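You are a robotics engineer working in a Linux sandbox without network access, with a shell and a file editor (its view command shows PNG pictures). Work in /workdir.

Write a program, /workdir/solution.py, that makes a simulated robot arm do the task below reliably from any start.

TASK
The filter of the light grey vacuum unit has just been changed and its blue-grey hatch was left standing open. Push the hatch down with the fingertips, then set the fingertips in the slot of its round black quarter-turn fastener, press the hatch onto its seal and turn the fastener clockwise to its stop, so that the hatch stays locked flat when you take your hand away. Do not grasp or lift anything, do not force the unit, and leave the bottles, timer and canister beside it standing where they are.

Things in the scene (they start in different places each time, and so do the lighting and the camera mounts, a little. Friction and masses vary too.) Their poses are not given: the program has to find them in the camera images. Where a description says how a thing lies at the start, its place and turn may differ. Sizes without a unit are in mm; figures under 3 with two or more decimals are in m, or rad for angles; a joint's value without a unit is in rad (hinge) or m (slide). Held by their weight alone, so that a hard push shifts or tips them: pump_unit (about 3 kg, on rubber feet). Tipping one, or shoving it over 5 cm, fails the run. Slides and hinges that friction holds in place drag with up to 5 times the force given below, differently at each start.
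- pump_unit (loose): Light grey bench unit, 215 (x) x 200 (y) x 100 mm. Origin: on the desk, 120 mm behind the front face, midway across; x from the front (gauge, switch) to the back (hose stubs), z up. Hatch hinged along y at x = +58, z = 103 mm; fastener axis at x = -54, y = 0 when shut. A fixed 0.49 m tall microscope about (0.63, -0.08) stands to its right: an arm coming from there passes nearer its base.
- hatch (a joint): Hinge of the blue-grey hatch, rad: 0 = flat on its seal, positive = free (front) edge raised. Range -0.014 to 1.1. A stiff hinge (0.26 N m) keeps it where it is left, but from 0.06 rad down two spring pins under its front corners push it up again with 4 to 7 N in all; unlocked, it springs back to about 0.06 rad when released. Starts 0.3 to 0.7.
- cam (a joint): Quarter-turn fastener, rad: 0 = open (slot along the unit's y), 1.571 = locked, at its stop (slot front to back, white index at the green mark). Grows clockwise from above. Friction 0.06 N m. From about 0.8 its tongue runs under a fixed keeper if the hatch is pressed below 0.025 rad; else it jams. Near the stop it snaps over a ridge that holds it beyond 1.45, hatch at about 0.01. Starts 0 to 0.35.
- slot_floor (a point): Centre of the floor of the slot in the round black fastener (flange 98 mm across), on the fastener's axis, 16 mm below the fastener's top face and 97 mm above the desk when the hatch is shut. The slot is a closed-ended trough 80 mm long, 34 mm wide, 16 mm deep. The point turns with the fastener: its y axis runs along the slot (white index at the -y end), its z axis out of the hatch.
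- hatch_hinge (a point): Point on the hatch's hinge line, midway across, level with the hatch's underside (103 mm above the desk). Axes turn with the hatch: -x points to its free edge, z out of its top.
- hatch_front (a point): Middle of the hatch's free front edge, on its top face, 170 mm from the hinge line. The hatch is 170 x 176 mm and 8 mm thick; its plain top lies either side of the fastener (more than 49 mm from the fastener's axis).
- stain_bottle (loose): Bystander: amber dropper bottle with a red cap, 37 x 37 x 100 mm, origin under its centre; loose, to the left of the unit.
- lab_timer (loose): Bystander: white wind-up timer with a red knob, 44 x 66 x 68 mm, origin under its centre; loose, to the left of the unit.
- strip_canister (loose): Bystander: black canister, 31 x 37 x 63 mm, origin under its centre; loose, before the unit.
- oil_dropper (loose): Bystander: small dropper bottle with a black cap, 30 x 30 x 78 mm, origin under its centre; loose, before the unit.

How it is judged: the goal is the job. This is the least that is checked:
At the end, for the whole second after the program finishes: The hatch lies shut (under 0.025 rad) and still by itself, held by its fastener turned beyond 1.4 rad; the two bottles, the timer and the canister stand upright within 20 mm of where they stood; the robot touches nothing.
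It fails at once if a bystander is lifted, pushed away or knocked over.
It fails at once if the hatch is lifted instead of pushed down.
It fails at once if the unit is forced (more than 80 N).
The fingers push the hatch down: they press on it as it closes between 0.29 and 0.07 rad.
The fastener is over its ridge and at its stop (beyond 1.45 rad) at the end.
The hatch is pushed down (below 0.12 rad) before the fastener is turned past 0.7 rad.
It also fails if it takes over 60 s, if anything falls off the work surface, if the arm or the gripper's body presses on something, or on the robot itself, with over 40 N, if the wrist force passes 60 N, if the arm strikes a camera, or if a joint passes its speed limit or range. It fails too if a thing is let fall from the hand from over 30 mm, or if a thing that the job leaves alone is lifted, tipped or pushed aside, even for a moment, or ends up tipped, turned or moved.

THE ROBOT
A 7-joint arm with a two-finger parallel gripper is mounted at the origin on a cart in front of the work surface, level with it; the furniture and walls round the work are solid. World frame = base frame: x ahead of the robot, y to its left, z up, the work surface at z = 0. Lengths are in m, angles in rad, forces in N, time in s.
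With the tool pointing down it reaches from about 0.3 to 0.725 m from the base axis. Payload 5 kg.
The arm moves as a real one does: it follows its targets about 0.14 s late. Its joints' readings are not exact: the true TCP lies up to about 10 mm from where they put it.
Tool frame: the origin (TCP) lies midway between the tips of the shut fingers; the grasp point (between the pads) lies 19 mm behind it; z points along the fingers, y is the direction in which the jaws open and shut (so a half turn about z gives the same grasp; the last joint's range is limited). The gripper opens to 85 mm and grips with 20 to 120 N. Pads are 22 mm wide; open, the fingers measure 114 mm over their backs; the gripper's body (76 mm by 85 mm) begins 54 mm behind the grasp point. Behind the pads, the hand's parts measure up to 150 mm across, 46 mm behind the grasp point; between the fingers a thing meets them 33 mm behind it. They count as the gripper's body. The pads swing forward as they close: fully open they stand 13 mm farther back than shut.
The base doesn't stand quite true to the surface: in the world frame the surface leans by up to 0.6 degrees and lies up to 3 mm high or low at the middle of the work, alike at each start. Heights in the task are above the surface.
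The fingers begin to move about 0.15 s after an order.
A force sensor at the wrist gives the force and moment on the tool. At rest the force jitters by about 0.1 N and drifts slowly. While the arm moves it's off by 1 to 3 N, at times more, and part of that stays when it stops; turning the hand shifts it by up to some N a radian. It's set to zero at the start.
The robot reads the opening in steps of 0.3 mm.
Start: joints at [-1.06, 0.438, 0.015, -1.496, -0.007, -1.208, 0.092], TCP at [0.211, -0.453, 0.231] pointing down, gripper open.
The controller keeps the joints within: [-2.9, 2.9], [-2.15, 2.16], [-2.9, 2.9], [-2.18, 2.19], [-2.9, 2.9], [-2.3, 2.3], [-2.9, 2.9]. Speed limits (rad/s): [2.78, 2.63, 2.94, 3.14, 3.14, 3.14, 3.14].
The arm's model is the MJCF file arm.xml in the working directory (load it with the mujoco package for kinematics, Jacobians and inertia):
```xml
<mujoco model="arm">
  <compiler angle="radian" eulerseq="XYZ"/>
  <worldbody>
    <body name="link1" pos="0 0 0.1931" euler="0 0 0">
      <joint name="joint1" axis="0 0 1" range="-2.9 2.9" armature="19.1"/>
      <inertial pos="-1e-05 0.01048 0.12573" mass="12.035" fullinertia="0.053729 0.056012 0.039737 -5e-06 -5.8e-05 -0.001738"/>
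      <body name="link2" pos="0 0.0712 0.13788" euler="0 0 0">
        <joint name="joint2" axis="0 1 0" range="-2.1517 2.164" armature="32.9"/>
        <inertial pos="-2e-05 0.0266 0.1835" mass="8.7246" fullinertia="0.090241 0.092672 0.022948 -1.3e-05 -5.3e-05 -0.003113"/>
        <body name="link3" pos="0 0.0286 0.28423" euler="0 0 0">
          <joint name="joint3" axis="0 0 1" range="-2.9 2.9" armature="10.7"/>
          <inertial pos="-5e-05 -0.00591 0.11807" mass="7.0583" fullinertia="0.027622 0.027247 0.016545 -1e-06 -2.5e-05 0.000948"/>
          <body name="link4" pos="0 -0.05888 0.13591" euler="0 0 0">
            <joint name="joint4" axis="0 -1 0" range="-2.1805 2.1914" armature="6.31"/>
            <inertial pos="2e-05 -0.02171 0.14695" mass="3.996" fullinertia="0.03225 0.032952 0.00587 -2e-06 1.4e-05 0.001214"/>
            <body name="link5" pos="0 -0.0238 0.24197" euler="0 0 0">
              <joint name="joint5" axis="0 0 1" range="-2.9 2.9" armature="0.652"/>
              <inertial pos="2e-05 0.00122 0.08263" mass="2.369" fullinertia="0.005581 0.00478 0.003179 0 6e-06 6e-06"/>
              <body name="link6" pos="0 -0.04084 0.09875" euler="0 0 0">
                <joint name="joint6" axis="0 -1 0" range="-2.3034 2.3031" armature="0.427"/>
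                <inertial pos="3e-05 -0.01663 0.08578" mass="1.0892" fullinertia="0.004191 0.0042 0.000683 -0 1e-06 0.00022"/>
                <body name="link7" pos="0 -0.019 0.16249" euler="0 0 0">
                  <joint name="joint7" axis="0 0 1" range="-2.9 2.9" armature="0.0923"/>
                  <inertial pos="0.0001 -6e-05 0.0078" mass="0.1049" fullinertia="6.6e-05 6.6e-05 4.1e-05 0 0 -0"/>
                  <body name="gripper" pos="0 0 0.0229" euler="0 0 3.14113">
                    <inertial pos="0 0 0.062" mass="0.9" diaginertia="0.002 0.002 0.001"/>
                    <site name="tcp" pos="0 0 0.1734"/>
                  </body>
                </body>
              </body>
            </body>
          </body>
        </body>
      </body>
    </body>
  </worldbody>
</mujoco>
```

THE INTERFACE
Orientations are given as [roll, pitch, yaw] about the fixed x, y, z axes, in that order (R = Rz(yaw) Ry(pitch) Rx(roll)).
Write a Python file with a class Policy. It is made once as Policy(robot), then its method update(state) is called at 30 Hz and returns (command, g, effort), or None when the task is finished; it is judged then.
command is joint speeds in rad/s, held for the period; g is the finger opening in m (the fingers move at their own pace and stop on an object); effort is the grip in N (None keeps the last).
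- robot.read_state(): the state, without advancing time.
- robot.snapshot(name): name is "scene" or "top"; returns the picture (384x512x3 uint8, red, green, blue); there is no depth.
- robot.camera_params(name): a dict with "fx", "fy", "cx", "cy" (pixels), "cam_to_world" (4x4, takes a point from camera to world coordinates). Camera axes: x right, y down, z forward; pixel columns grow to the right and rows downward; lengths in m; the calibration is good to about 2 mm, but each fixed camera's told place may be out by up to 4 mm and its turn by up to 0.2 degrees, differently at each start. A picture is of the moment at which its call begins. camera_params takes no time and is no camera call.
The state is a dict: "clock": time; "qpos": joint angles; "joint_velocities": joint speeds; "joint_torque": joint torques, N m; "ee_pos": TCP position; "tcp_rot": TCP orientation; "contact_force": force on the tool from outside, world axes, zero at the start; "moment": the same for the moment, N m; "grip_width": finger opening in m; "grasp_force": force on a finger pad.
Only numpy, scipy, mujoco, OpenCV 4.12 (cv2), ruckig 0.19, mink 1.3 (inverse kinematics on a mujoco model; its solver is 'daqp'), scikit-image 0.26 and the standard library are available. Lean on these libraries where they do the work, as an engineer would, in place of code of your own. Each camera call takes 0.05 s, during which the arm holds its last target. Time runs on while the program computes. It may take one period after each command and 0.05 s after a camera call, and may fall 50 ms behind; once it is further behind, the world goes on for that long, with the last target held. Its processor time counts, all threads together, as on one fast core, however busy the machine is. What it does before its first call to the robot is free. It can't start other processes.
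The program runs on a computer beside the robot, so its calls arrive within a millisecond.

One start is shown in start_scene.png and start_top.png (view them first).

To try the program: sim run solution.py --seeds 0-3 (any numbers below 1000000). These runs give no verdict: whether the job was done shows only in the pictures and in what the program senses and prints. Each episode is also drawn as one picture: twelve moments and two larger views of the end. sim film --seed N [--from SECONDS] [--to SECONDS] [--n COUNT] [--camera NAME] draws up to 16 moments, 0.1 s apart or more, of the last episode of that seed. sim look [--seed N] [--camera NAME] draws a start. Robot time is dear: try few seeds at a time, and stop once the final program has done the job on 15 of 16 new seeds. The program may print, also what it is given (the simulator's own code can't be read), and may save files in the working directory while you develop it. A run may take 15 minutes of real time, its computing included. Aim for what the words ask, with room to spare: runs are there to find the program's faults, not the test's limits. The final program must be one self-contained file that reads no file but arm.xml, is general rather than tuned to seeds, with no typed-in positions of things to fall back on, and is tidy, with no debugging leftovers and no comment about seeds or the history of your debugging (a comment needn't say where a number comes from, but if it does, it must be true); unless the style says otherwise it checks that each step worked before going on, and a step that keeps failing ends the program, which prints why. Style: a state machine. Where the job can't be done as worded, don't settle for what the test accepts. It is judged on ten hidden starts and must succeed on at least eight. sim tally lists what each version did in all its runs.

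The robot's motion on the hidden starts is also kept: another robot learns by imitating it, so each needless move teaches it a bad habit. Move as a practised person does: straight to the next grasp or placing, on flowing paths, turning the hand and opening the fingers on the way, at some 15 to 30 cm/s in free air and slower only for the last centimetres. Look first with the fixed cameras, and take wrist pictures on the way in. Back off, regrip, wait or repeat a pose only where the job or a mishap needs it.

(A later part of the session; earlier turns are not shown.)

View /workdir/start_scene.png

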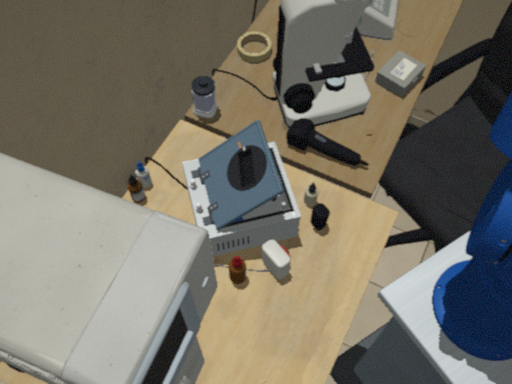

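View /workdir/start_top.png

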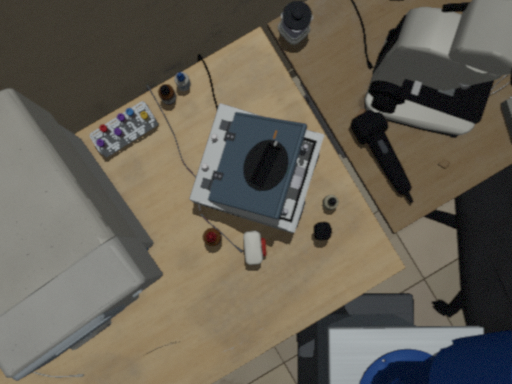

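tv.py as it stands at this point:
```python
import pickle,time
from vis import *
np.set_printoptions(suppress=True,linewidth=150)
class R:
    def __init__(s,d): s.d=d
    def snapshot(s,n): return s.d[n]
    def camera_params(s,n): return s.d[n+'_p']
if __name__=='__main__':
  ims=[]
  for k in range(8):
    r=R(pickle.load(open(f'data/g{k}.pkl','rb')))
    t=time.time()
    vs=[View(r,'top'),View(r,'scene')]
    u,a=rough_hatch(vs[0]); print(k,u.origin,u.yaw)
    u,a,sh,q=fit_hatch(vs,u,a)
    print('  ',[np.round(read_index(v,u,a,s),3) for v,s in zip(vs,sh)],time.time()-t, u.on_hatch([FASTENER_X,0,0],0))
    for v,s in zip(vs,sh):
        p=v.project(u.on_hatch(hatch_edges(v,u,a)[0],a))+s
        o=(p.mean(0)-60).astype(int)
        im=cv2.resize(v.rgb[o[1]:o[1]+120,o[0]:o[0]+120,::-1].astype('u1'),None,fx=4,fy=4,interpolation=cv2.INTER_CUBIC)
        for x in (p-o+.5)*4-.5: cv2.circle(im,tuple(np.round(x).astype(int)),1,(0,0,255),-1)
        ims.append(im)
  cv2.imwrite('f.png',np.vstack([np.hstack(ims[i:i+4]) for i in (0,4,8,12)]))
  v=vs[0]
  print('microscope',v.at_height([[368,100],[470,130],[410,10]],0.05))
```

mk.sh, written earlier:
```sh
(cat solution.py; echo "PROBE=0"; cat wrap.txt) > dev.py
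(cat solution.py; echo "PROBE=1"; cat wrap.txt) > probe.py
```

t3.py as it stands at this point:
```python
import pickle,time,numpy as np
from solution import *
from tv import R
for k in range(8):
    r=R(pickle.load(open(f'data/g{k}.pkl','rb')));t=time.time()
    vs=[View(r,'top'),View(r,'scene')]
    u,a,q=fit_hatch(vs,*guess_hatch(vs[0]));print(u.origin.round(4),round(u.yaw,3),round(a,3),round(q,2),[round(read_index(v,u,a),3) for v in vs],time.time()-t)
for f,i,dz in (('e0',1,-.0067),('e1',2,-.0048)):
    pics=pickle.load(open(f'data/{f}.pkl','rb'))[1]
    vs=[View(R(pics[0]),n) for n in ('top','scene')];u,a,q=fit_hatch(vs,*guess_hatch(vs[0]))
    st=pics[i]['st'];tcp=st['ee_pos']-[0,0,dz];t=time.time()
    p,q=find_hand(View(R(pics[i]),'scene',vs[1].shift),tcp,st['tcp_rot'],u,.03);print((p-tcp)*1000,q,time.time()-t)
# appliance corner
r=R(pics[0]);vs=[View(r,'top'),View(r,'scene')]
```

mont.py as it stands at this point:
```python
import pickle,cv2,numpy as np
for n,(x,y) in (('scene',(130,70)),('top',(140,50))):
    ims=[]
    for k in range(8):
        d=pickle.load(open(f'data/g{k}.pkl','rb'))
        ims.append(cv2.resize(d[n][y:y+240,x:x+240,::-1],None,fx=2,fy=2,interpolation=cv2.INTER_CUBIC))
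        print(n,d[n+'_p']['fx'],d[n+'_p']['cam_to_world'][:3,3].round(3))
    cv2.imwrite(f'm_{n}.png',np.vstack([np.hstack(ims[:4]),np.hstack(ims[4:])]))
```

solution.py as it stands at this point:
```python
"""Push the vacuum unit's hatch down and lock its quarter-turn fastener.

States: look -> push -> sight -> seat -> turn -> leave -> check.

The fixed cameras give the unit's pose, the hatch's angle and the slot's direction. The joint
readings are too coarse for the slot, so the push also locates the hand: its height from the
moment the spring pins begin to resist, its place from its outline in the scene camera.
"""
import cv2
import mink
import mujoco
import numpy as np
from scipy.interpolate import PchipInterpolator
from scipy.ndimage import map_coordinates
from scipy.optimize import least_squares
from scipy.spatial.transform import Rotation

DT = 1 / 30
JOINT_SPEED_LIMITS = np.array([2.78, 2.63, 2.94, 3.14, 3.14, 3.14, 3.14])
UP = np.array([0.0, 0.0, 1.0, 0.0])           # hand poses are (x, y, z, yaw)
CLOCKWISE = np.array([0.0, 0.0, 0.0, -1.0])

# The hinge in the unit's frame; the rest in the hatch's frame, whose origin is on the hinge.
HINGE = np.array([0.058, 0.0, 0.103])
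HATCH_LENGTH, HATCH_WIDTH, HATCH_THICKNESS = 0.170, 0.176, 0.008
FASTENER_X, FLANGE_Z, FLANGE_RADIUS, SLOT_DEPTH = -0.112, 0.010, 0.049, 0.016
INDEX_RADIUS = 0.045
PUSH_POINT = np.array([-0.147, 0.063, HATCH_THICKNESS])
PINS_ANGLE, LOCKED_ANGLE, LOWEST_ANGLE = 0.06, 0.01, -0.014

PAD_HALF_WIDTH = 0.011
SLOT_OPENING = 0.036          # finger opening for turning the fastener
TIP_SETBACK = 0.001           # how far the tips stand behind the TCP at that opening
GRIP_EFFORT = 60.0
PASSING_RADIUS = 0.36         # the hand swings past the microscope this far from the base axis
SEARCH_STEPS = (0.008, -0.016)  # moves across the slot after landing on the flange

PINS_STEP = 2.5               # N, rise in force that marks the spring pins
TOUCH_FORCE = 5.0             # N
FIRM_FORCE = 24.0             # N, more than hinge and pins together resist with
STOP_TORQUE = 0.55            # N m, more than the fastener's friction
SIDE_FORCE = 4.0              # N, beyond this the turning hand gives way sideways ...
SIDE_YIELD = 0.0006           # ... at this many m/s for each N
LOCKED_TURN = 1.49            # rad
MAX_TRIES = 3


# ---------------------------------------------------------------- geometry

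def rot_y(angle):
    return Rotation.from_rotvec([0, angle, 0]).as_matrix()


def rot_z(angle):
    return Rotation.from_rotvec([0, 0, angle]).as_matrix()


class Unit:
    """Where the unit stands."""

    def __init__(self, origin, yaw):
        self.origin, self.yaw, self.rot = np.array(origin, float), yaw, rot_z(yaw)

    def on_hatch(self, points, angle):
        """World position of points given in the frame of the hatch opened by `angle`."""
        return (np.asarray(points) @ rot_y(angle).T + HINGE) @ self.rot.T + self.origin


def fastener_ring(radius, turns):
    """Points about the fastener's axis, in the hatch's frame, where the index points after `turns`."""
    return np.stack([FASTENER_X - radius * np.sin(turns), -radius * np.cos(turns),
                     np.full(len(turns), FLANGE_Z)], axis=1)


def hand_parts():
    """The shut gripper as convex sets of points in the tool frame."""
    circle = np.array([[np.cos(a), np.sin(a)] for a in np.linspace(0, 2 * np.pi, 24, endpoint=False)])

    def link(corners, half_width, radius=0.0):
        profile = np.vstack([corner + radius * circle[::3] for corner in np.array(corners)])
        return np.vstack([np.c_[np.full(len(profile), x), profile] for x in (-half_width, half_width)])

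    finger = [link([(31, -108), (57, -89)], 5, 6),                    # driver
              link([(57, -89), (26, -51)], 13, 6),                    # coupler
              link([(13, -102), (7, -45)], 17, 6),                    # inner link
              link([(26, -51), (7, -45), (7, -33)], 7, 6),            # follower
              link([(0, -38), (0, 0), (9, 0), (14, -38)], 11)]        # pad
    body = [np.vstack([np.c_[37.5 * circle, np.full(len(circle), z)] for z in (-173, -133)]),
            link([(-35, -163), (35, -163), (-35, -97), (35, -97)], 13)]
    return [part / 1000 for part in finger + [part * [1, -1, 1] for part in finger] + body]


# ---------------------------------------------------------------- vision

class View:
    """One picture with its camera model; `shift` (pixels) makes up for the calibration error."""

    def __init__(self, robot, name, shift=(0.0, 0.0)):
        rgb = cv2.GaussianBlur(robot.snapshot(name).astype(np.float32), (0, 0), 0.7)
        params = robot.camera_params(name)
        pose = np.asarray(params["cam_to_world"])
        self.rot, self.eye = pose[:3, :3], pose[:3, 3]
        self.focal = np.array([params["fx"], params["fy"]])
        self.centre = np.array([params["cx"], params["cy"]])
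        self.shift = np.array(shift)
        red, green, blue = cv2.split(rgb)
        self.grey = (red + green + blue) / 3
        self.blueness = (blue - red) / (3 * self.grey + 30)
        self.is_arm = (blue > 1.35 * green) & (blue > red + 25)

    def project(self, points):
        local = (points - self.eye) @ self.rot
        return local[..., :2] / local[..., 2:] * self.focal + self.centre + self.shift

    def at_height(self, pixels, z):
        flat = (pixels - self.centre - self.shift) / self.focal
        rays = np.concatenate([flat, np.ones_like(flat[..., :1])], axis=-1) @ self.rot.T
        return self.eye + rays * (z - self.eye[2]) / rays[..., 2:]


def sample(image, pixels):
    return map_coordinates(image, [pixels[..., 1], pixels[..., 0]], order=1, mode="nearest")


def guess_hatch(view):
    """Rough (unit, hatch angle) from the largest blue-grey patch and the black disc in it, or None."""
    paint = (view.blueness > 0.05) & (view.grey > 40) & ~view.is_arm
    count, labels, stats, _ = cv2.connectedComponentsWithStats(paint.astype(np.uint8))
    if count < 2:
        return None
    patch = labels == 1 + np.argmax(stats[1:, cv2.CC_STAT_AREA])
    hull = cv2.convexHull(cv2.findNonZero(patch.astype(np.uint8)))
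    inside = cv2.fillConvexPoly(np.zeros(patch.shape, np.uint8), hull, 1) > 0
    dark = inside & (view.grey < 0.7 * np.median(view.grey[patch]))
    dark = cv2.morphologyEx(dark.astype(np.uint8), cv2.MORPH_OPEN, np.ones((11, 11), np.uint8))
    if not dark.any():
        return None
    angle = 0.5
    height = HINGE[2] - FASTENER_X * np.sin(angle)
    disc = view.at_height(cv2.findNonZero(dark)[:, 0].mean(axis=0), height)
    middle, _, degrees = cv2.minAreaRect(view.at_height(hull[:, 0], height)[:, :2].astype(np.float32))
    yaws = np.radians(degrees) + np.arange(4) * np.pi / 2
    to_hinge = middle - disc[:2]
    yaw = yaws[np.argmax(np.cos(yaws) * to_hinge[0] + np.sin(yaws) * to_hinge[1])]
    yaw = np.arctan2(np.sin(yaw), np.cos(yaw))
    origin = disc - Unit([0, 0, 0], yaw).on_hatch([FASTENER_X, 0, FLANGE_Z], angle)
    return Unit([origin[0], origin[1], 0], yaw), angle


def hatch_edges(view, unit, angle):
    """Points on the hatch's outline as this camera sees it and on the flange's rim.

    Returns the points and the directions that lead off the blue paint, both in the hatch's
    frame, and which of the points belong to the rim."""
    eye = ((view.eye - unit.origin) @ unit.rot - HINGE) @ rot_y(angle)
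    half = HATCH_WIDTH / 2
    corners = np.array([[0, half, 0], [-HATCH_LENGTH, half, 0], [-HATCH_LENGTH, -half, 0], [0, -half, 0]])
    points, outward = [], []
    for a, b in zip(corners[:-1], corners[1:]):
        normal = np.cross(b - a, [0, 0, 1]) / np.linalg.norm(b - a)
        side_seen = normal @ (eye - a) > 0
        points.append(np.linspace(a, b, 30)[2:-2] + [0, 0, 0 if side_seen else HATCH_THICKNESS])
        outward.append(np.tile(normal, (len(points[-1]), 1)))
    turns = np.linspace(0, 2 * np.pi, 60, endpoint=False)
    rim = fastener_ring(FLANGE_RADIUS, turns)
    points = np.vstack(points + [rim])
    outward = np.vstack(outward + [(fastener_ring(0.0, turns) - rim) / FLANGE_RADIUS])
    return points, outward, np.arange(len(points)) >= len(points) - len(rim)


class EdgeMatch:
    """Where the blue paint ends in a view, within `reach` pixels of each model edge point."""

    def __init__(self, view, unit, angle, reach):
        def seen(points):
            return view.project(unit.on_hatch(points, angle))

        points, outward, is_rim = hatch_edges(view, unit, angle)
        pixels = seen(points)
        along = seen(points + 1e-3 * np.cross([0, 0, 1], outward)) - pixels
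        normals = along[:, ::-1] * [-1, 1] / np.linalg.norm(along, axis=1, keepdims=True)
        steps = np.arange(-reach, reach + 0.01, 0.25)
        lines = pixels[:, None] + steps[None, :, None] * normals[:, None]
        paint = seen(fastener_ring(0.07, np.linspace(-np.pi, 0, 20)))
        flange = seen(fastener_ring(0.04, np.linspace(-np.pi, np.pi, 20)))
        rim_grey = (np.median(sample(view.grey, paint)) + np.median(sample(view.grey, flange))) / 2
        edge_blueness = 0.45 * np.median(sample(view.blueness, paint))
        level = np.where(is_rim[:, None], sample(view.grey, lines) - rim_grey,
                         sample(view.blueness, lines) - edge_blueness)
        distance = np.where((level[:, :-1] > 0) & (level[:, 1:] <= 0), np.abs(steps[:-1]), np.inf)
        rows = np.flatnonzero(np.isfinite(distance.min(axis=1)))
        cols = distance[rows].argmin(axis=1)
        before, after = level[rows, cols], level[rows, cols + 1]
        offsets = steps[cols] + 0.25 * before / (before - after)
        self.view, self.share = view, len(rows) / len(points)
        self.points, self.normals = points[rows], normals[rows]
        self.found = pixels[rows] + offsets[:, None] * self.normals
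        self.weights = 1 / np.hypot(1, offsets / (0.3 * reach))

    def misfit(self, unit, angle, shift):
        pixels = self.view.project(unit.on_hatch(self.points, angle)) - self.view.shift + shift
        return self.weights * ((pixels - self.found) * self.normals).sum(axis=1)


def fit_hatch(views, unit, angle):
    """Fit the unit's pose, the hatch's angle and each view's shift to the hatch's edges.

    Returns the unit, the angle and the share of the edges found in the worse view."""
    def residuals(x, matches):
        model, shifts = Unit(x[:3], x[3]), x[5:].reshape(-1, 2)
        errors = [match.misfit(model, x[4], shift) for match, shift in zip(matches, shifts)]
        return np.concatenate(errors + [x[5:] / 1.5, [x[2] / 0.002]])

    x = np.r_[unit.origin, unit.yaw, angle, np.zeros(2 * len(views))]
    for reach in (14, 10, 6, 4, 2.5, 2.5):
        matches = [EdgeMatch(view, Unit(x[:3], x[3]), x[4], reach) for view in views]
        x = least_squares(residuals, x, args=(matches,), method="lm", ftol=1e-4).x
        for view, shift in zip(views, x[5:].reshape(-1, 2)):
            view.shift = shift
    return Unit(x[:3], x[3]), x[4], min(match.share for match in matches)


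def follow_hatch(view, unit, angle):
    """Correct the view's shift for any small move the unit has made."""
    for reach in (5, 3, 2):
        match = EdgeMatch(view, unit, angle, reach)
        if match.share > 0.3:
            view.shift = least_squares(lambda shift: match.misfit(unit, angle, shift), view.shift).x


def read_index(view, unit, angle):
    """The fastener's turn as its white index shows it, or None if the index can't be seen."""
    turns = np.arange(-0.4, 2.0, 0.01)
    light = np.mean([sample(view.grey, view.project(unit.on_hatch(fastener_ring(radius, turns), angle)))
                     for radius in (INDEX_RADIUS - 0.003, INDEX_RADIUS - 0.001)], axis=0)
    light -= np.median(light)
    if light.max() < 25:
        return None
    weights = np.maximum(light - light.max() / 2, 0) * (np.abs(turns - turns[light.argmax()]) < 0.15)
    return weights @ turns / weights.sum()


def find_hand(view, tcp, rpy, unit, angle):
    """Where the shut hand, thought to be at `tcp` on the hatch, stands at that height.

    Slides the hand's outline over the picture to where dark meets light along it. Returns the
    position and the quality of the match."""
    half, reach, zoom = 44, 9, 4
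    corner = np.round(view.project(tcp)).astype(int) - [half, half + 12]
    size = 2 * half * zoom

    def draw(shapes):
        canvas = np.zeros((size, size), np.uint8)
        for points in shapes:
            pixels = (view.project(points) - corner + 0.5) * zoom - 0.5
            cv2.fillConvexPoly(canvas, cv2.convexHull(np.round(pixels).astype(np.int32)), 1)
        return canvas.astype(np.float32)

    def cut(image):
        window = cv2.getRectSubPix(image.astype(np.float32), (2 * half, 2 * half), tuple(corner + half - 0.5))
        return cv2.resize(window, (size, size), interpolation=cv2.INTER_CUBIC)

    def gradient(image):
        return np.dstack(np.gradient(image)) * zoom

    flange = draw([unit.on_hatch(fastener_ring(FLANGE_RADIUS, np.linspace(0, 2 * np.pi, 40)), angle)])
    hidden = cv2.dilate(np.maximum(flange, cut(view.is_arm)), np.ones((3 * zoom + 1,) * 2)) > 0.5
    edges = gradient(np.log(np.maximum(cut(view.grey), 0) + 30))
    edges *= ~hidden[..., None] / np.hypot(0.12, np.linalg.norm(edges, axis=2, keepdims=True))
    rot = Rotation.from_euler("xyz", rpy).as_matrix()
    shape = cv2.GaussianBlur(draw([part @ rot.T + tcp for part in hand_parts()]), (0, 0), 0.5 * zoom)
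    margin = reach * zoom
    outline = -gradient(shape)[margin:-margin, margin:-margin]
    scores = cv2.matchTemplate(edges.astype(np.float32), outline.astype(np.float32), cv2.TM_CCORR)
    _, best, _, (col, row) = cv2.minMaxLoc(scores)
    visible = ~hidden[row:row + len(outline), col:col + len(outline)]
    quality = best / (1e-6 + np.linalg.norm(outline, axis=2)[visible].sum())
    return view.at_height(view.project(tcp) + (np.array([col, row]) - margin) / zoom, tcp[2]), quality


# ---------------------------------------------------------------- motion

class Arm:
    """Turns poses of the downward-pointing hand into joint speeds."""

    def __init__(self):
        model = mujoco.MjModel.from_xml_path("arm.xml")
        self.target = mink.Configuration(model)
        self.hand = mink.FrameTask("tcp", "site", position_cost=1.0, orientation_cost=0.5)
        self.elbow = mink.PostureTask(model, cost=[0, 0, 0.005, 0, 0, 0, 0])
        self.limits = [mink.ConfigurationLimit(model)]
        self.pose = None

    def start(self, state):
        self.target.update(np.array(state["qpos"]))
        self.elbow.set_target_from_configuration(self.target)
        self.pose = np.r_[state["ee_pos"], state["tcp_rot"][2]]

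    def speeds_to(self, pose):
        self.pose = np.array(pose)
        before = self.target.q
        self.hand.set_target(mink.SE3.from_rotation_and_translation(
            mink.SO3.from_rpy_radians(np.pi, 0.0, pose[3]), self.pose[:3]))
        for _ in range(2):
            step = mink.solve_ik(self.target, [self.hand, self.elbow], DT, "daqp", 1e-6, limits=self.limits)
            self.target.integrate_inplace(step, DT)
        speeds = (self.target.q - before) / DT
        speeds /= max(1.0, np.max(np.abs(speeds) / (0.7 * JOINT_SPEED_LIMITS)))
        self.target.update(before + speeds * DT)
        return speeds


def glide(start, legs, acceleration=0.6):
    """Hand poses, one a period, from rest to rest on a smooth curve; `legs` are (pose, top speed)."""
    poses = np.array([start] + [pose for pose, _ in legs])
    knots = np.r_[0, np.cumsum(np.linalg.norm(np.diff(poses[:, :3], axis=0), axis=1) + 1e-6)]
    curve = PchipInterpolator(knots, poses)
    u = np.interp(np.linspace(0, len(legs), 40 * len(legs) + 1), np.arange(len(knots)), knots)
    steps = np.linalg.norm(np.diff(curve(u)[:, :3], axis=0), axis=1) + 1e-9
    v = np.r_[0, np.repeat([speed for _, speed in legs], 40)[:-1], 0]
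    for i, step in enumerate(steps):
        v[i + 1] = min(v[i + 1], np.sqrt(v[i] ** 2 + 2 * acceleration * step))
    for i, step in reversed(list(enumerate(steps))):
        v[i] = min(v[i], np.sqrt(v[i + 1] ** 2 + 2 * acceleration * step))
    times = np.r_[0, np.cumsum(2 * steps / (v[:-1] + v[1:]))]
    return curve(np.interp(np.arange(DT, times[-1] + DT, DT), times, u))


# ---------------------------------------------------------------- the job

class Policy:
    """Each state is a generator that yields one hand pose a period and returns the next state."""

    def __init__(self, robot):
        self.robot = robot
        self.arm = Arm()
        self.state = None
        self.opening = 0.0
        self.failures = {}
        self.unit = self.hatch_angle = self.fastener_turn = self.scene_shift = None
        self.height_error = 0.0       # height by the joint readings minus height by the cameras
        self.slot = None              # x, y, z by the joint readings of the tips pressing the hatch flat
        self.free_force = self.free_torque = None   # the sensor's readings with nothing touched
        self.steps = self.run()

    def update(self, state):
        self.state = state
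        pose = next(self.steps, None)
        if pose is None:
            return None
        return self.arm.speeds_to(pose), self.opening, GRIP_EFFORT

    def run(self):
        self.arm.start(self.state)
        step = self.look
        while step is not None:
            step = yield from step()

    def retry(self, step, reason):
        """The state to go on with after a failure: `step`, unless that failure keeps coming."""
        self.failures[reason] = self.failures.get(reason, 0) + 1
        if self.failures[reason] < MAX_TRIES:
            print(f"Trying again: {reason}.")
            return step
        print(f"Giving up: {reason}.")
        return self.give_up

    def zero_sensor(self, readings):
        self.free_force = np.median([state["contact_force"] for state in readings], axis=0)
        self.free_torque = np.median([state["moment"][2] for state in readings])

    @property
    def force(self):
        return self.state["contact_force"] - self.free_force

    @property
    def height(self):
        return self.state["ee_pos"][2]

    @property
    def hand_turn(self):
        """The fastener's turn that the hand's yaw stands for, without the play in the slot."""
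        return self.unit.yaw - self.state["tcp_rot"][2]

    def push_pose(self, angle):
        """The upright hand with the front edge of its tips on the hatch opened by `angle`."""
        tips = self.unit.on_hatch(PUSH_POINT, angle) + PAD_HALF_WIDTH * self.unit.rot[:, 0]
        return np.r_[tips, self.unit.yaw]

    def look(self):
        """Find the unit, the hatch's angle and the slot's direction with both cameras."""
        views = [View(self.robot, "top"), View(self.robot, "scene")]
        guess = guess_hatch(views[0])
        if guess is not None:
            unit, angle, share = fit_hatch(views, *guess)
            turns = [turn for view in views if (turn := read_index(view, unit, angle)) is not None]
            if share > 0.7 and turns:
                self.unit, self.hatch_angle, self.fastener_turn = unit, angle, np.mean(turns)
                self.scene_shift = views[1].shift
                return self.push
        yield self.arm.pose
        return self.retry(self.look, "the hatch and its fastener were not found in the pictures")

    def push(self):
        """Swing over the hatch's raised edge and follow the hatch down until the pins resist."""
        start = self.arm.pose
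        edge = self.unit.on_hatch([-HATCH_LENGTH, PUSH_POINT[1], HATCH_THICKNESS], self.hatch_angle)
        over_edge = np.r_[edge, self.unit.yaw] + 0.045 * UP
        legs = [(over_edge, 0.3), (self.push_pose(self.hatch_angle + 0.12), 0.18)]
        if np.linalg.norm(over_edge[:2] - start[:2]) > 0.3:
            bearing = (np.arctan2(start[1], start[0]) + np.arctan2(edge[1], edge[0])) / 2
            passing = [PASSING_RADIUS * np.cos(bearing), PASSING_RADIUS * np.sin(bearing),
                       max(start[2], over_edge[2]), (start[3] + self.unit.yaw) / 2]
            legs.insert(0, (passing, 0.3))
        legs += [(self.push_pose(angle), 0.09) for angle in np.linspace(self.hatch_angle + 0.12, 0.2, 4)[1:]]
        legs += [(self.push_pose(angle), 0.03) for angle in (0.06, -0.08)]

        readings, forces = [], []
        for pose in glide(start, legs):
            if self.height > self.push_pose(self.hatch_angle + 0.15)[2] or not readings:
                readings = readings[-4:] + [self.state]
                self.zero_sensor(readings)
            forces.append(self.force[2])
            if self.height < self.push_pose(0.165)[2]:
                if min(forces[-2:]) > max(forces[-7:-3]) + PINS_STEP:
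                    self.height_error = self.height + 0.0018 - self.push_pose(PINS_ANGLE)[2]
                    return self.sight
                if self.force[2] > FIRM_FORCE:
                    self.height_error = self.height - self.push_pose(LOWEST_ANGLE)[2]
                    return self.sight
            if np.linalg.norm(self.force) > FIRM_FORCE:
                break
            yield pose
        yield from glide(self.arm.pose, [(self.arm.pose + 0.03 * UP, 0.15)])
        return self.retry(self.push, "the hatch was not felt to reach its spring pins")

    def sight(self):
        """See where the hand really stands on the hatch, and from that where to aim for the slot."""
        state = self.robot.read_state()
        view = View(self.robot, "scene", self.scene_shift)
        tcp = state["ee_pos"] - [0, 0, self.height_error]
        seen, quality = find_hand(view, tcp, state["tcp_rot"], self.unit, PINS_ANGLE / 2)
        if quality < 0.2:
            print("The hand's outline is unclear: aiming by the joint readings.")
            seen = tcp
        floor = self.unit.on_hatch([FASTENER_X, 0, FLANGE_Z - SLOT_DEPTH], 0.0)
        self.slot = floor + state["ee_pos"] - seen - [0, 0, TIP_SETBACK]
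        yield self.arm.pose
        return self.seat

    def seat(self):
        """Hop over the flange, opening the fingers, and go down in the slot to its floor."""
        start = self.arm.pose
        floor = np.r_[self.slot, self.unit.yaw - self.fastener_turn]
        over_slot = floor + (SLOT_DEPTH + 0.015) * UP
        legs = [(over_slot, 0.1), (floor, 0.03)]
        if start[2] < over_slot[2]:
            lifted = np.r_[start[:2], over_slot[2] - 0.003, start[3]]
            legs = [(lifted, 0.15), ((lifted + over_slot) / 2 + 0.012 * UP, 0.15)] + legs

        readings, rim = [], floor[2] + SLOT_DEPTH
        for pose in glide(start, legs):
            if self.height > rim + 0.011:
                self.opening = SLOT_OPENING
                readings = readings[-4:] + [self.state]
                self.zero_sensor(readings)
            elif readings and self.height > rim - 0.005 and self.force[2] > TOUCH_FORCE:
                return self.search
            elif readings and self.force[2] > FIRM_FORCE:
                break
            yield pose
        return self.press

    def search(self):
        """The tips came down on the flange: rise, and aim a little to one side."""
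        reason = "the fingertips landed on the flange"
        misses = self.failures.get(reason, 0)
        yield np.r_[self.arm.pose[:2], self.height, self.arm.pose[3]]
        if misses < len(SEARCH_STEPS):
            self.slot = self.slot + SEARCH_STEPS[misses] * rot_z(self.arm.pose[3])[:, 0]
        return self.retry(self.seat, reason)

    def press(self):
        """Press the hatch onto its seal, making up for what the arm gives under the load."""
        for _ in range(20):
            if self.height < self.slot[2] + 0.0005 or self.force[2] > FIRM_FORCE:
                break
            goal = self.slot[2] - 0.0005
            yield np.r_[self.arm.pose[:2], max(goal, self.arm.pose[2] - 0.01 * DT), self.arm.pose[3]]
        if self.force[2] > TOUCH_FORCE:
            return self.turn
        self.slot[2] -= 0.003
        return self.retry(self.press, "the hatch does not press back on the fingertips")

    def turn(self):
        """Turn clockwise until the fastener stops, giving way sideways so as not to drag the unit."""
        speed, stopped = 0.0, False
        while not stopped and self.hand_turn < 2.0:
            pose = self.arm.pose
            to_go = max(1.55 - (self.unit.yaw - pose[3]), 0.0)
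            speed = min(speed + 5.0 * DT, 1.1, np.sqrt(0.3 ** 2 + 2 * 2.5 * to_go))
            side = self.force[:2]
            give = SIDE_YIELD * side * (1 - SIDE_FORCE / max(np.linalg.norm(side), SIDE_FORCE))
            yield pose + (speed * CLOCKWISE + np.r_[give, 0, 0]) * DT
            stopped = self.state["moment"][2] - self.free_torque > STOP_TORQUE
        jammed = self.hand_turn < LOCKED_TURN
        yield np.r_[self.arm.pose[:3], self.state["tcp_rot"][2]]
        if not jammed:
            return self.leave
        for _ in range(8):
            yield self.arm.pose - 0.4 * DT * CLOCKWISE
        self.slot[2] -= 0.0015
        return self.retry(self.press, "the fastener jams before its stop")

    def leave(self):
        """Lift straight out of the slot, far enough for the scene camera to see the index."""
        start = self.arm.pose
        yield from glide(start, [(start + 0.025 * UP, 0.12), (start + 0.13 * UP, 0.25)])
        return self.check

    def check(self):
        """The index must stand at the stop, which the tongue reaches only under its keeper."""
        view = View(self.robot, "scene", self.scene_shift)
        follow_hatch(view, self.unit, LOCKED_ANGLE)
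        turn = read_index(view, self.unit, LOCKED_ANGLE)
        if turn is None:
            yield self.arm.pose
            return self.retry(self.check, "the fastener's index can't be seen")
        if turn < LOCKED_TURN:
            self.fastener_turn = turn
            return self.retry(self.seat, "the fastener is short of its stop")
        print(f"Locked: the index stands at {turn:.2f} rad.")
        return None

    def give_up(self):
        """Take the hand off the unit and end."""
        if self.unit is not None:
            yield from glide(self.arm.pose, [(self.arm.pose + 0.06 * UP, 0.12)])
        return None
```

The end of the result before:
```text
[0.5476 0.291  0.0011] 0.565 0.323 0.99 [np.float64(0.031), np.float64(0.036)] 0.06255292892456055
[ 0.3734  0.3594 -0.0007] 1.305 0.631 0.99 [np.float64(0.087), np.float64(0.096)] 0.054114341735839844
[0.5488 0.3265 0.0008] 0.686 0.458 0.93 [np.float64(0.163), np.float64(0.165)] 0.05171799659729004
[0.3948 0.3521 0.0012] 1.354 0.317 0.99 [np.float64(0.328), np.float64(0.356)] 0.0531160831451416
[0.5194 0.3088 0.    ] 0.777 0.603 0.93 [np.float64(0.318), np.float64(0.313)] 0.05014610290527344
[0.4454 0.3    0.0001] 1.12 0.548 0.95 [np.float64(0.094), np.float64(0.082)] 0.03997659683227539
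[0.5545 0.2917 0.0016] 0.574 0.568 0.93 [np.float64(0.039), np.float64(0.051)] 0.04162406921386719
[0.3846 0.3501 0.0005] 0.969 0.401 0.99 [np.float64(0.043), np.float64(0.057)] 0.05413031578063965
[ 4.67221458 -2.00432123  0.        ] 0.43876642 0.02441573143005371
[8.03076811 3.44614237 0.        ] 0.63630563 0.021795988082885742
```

```bash
cd /workdir; python - <<'E'
s=open('solution.py').read()
s=s.replace('''        cols = distance[rows].argmin(axis=1)
        before, after = level[rows, cols], level[rows, cols + 1]
        offsets = steps[cols] + 0.25 * before / (before - after)
''','''        # The colour threshold finds the right edge; the steepest change near it places that edge.
        nearby = steps[distance[rows].argmin(axis=1), None] + np.arange(-1.0, 1.51, 0.125)
        lines = pixels[rows, None] + nearby[..., None] * normals[rows, None]
        half_step = 0.5 * normals[rows, None]
        change = sum((sample(plane, lines + half_step) - sample(plane, lines - half_step)) ** 2
                     for plane in view.planes)
        offsets = nearby[np.arange(len(rows)), change.argmax(axis=1)]
''')
s=s.replace("red, green, blue = cv2.split(rgb)","red, green, blue = self.planes = cv2.split(rgb)")
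open('solution.py','w').write(s)
E
cat >> t3.py <<'E'
ims=[]
for f,i,ang in (('e0',1,-.012),('e1',2,.03)):
    pics=pickle.load(open(f'data/{f}.pkl','rb'))[1]
    vs=[View(R(pics[0]),n) for n in ('top','scene')];u,a,q=fit_hatch(vs,*guess_hatch(vs[0]))
    for n,v0 in zip(('top','scene'),vs):
        m=EdgeMatch(v0,u,a,2.5);r=m.misfit(u,a,v0.shift)/m.weights;P=m.points;rim=P[:,2]>.009
        print(n,[np.median(r[k]).round(2).item() for k in (P[:,0]==-.17,P[:,1]==.088,P[:,1]==-.088,rim&(P[:,0]>-.08),rim&(P[:,0]<-.144),rim&(P[:,1]>.03),rim&(P[:,1]<-.03))])
        v=View(R(pics[i]),n,v0.shift)
        p=v.project(u.on_hatch(hatch_edges(v,u,ang)[0],ang))
        follow_hatch(v,u,ang);print('  closed shift',v.shift-v0.shift)
        o=(v.project(u.origin+[0,0,.1])-70).astype(int)
        im=cv2.resize(pics[i][n][o[1]:o[1]+140,o[0]:o[0]+140,::-1].astype('u1'),None,fx=6,fy=6,interpolation=cv2.INTER_CUBIC)
        for x in (p-o+.5)*6-.5: cv2.circle(im,tuple(np.round(x).astype(int)),1,(0,0,255),-1)
        ims.append(im)
cv2.imwrite('z.png',np.vstack([np.hstack(ims[:2]),np.hstack(ims[2:])]))
E
python t3.py
```

View /workdir/z.png

```text
[0.5461 0.2919 0.0026] 0.58 0.32 0.99 [np.float64(0.031), np.float64(0.05)] 0.09415316581726074
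[0.3699 0.3608 0.0026] 1.321 0.627 0.98 [np.float64(0.104), np.float64(0.097)] 0.08574914932250977
[0.5476 0.3272 0.0017] 0.701 0.454 0.93 [np.float64(0.175), np.float64(0.173)] 0.07922792434692383
[0.3927 0.3511 0.0031] 1.357 0.346 0.99 [np.float64(0.32), np.float64(0.356)] 0.0802147388458252
[0.5167 0.3102 0.0024] 0.794 0.604 0.93 [np.float64(0.335), np.float64(0.339)] 0.08104395866394043
[0.4419 0.3012 0.0033] 1.135 0.549 0.97 [np.float64(0.105), np.float64(0.088)] 0.07870316505432129
[0.5532 0.2925 0.0025] 0.588 0.564 0.93 [np.float64(0.044), np.float64(0.056)] 0.07902216911315918
[0.3845 0.3505 0.0007] 0.974 0.401 0.99 [np.float64(0.054), np.float64(0.07)] 0.07979130744934082
[ 4.35480831 -2.43005775  0.        ] 0.43304658 0.02592015266418457
[5.70744353 3.86425216 0.        ] 0.64367235 0.023458480834960938
top [-0.75, -0.69, -1.19, 0.12, -0.25, -0.25, -0.25]
  closed shift [ 0.46932603 -0.49946795]
scene [0.37, -0.62, -1.0, -0.13, 0.12, 0.13, -0.31]
  closed shift [-0.16877031 -0.46944304]
top [0.19, -1.13, -0.75, -0.12, 0.0, -0.25, -0.25]
  closed shift [-0.87967703 -0.41997685]
scene [-0.37, -0.25, -0.37, -0.13, -0.5, -0.25, -0.38]
  closed shift [-0.76964847 -0.70926307]
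```

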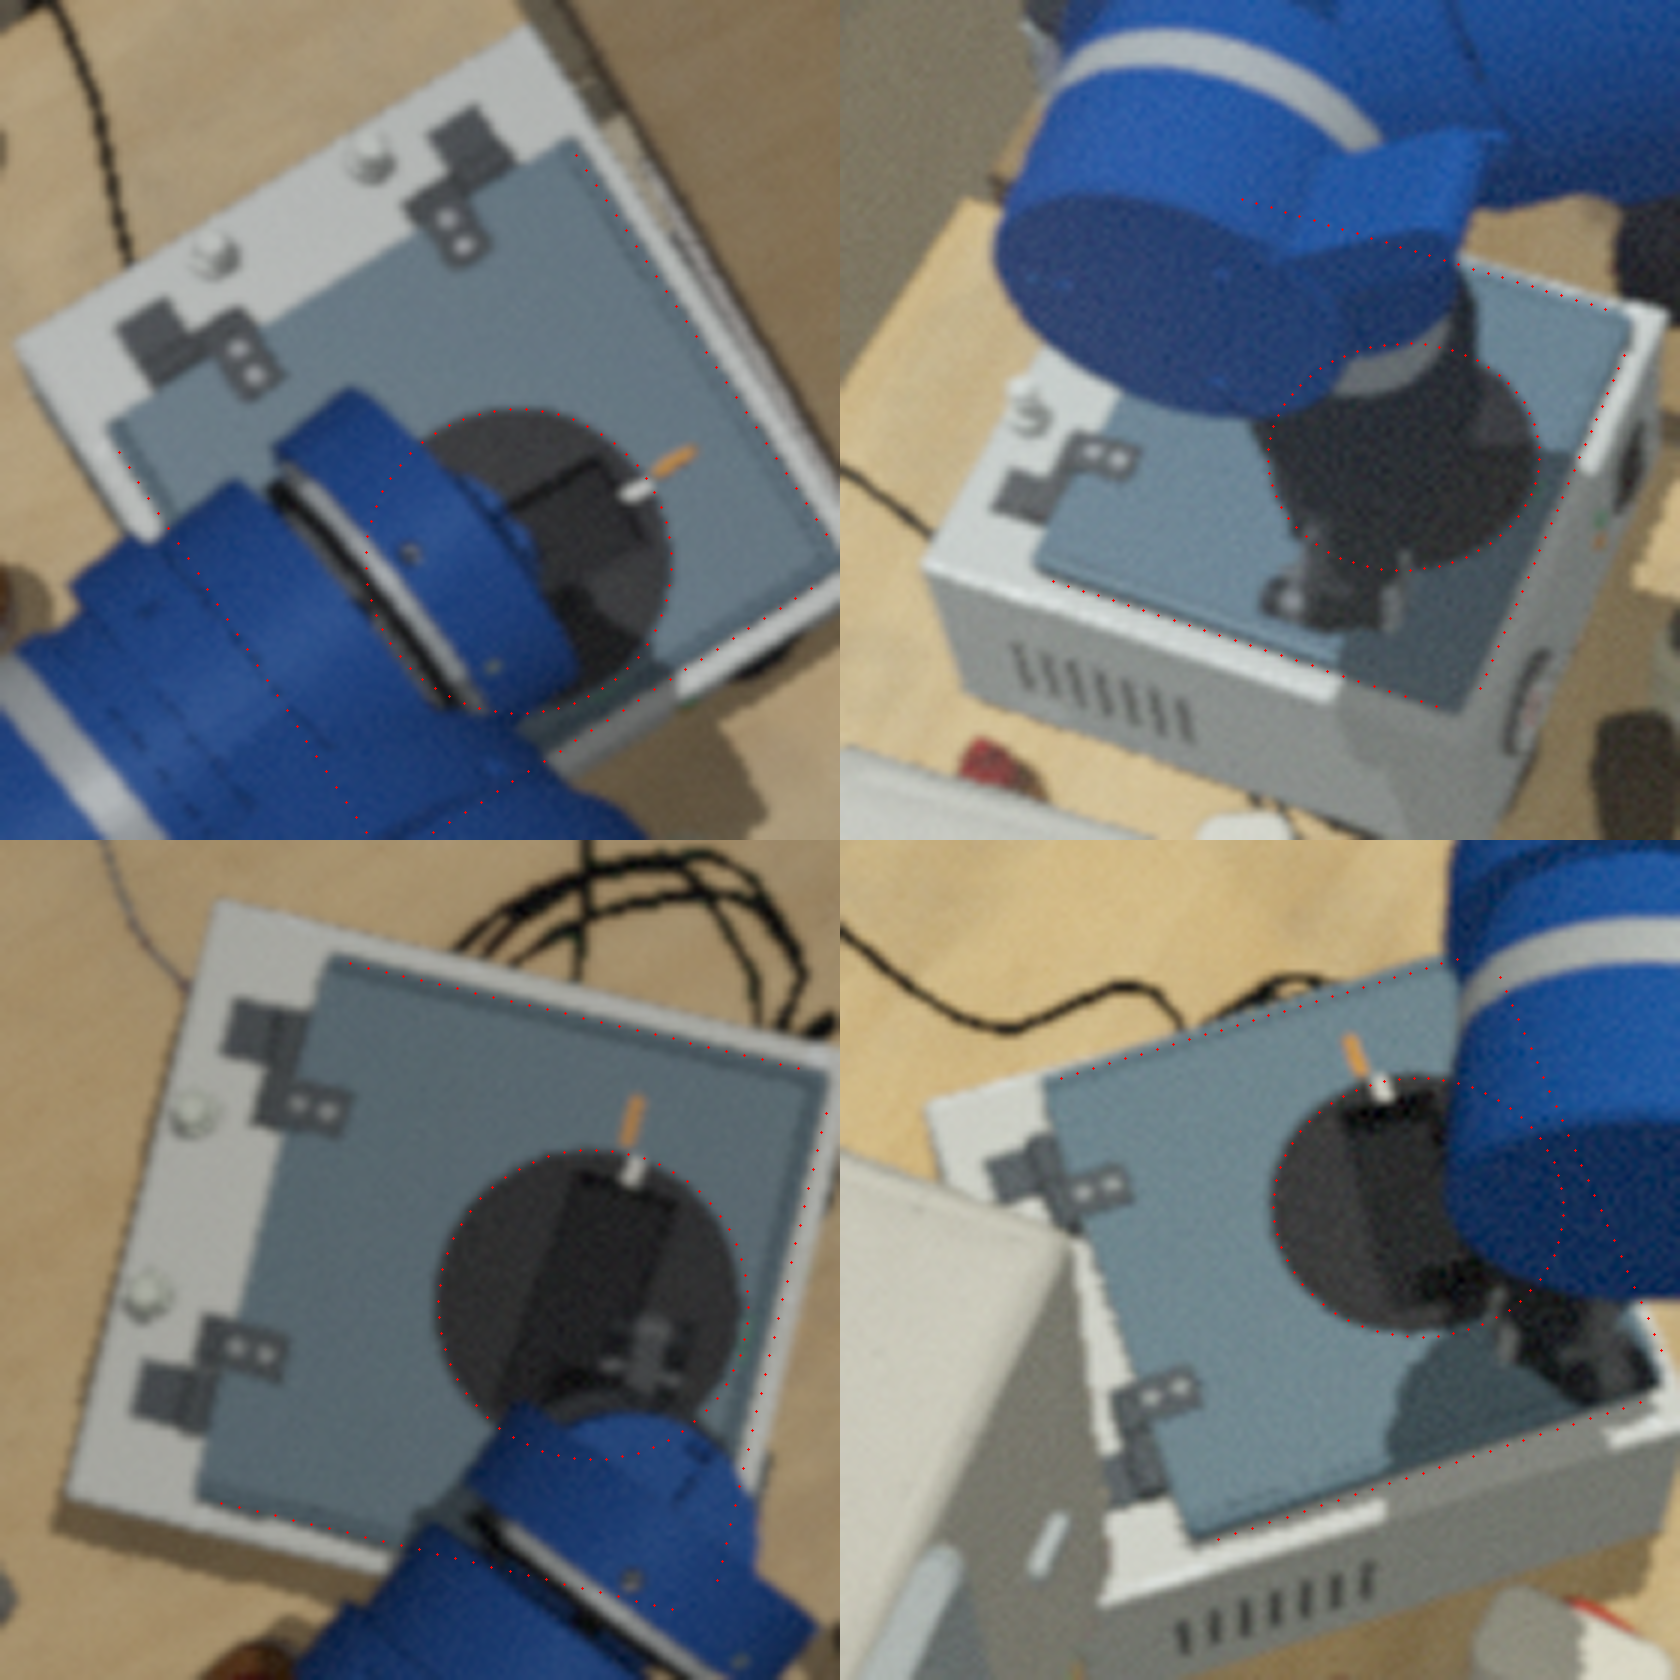

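```bash
cd /workdir; python - <<'E'
s=open('solution.py').read()
s=s.replace('''    half = HATCH_WIDTH / 2
    corners = np.array([[0, half, 0], [-HATCH_LENGTH, half, 0], [-HATCH_LENGTH, -half, 0], [0, -half, 0]])
''','''    side, front = HATCH_WIDTH / 2 + TRIM, -HATCH_LENGTH - TRIM
    corners = np.array([[0, side, 0], [front, side, 0], [front, -side, 0], [0, -side, 0]])
''').replace("INDEX_RADIUS = 0.045\n","INDEX_RADIUS = 0.045\nTRIM = 0.001                  # how far the hatch's outline shows beyond its nominal size\n")
s=s.replace('''        tcp = state["ee_pos"] - [0, 0, self.height_error]
''','''        follow_hatch(view, self.unit, PINS_ANGLE * 0.75)
        tcp = state["ee_pos"] - [0, 0, self.height_error]
''').replace("self.unit, PINS_ANGLE / 2)","self.unit, PINS_ANGLE * 0.75)")
s=s.replace('''        rows = np.flatnonzero(np.isfinite(distance.min(axis=1)))
''','''        rows = np.flatnonzero(np.isfinite(distance.min(axis=1)) & ~sample(view.is_arm, lines).any(axis=1))
''')
open('solution.py','w').write(s)
E
cat > t4.py <<'E'
import pickle,numpy as np,solution as S
from solution import *
from tv import R
for trim in (0,.001,.0015,.002):
  S.TRIM=trim;A=[];B=[]
  for k in range(8):
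    r=R(pickle.load(open(f'data/g{k}.pkl','rb')))
    vs=[View(r,'top'),View(r,'scene')]
    u,a,q=fit_hatch(vs,*guess_hatch(vs[0]));row=[];B.append([a,u.origin[2]*1000,q])
    for v0 in vs:
        m=EdgeMatch(v0,u,a,2.5);r=m.misfit(u,a,v0.shift)/m.weights;P=m.points;rim=P[:,2]>.009
        row+=[np.median(r[k]) for k in (P[:,0]<=-.17,P[:,1]>=.088,P[:,1]<=-.088,rim&(P[:,0]>-.08),rim&(P[:,0]<-.144),rim&(P[:,1]>.03),rim&(P[:,1]<-.03))]
    A.append(row)
  print(trim,np.mean(A,0).round(2),np.round(B,3).T)
E
python t4.py; sh mk.sh; sim run probe.py --seeds 1,6
```

```text
0 [-0.06 -0.99 -0.99 -0.03 -0.03 -0.22 -0.15  0.01 -0.52 -0.71 -0.17 -0.03  0.11 -0.37] [[0.32  0.627 0.454 0.346 0.604 0.548 0.564 0.401]
 [2.578 2.637 1.706 3.102 2.436 3.275 2.443 0.662]
 [0.986 0.978 0.935 0.986 0.935 0.971 0.935 0.986]]
0.001 [ 0.33 -0.49 -0.47 -0.08  0.12 -0.22 -0.09  0.21 -0.2  -0.45 -0.19  0.12  0.17 -0.33] [[ 0.323  0.628  0.457  0.327  0.608  0.549  0.57   0.4  ]
 [ 1.618  0.899  0.8    1.977  1.453  1.8    2.226 -0.067]
 [ 0.986  0.978  0.942  0.986  0.935  0.971  0.928  0.986]]
0.0015 [ 0.47 -0.27 -0.25 -0.11  0.17 -0.25 -0.06  0.3  -0.08 -0.33 -0.2   0.19  0.17 -0.25] [[ 0.323  0.628  0.459  0.317  0.61   0.549  0.573  0.399]
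 [ 0.33  -0.456 -0.085  0.87   0.469  0.508  1.702 -1.086]
 [ 0.986  0.978  0.942  0.986  0.942  0.964  0.928  0.986]]
0.002 [ 0.57 -0.07 -0.02 -0.16  0.3  -0.23 -0.02  0.39  0.05 -0.21 -0.2   0.27  0.25 -0.22] [[ 0.323  0.627  0.459  0.308  0.612  0.548  0.576  0.396]
 [-1.101 -1.854 -1.309 -0.377 -0.77  -0.954  0.788 -2.41 ]
 [ 0.986  0.964  0.942  0.986  0.942  0.964  0.928  0.986]]
seed 1: ran (17.8 s, 0.05 s of it while the program computed)
  peaks (forces smoothed over 0.04 s; joint_speed as a share of its limit): {'wrist_N': 29.68, 'joint_speed': 0.31}
  printed:
    hand [3.9 5.1 0. ] q 0.58 t 0.021
    turn start: z-slot 0.4 Fz 12.5
    hard stop at z-slot -2.6
    axis 0 walls [8.  7.5] centre 7.7
    axis 1 walls [  0.4 -42.8] centre -21.2
    look 0.0 push 0.0 sight 5.5 seat 5.6 press 7.5 turn 7.7
    unit [0.371 0.36  0.001] yaw 1.31 hatch 0.63 cam 0.10 dz -6.6
    data/r0.pkl
seed 6: ran (20.75 s)
  peaks (forces smoothed over 0.04 s; joint_speed as a share of its limit): {'wrist_N': 34.39, 'joint_speed': 0.3}
  printed:
    hand [ 3.2 -0.9  0. ] q 0.58 t 0.021
    turn start: z-slot 0.7 Fz 15.4
    hard stop at z-slot -1.8
    axis 0 walls [6.8 6.6] centre 6.7
    axis 1 walls [  0.7 -66.5] centre -32.9
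    look 0.0 push 0.0 sight 5.6 seat 5.7 press 7.6 turn 8.3
    unit [0.553 0.292 0.002] yaw 0.58 hatch 0.57 cam 0.05 dz -9.5
    data/r1.pkl
seed 1 drawn, picture: /workdir/pics/film_13_1.png
seed 6 drawn, picture: /workdir/pics/film_13_6.png
2 run
```

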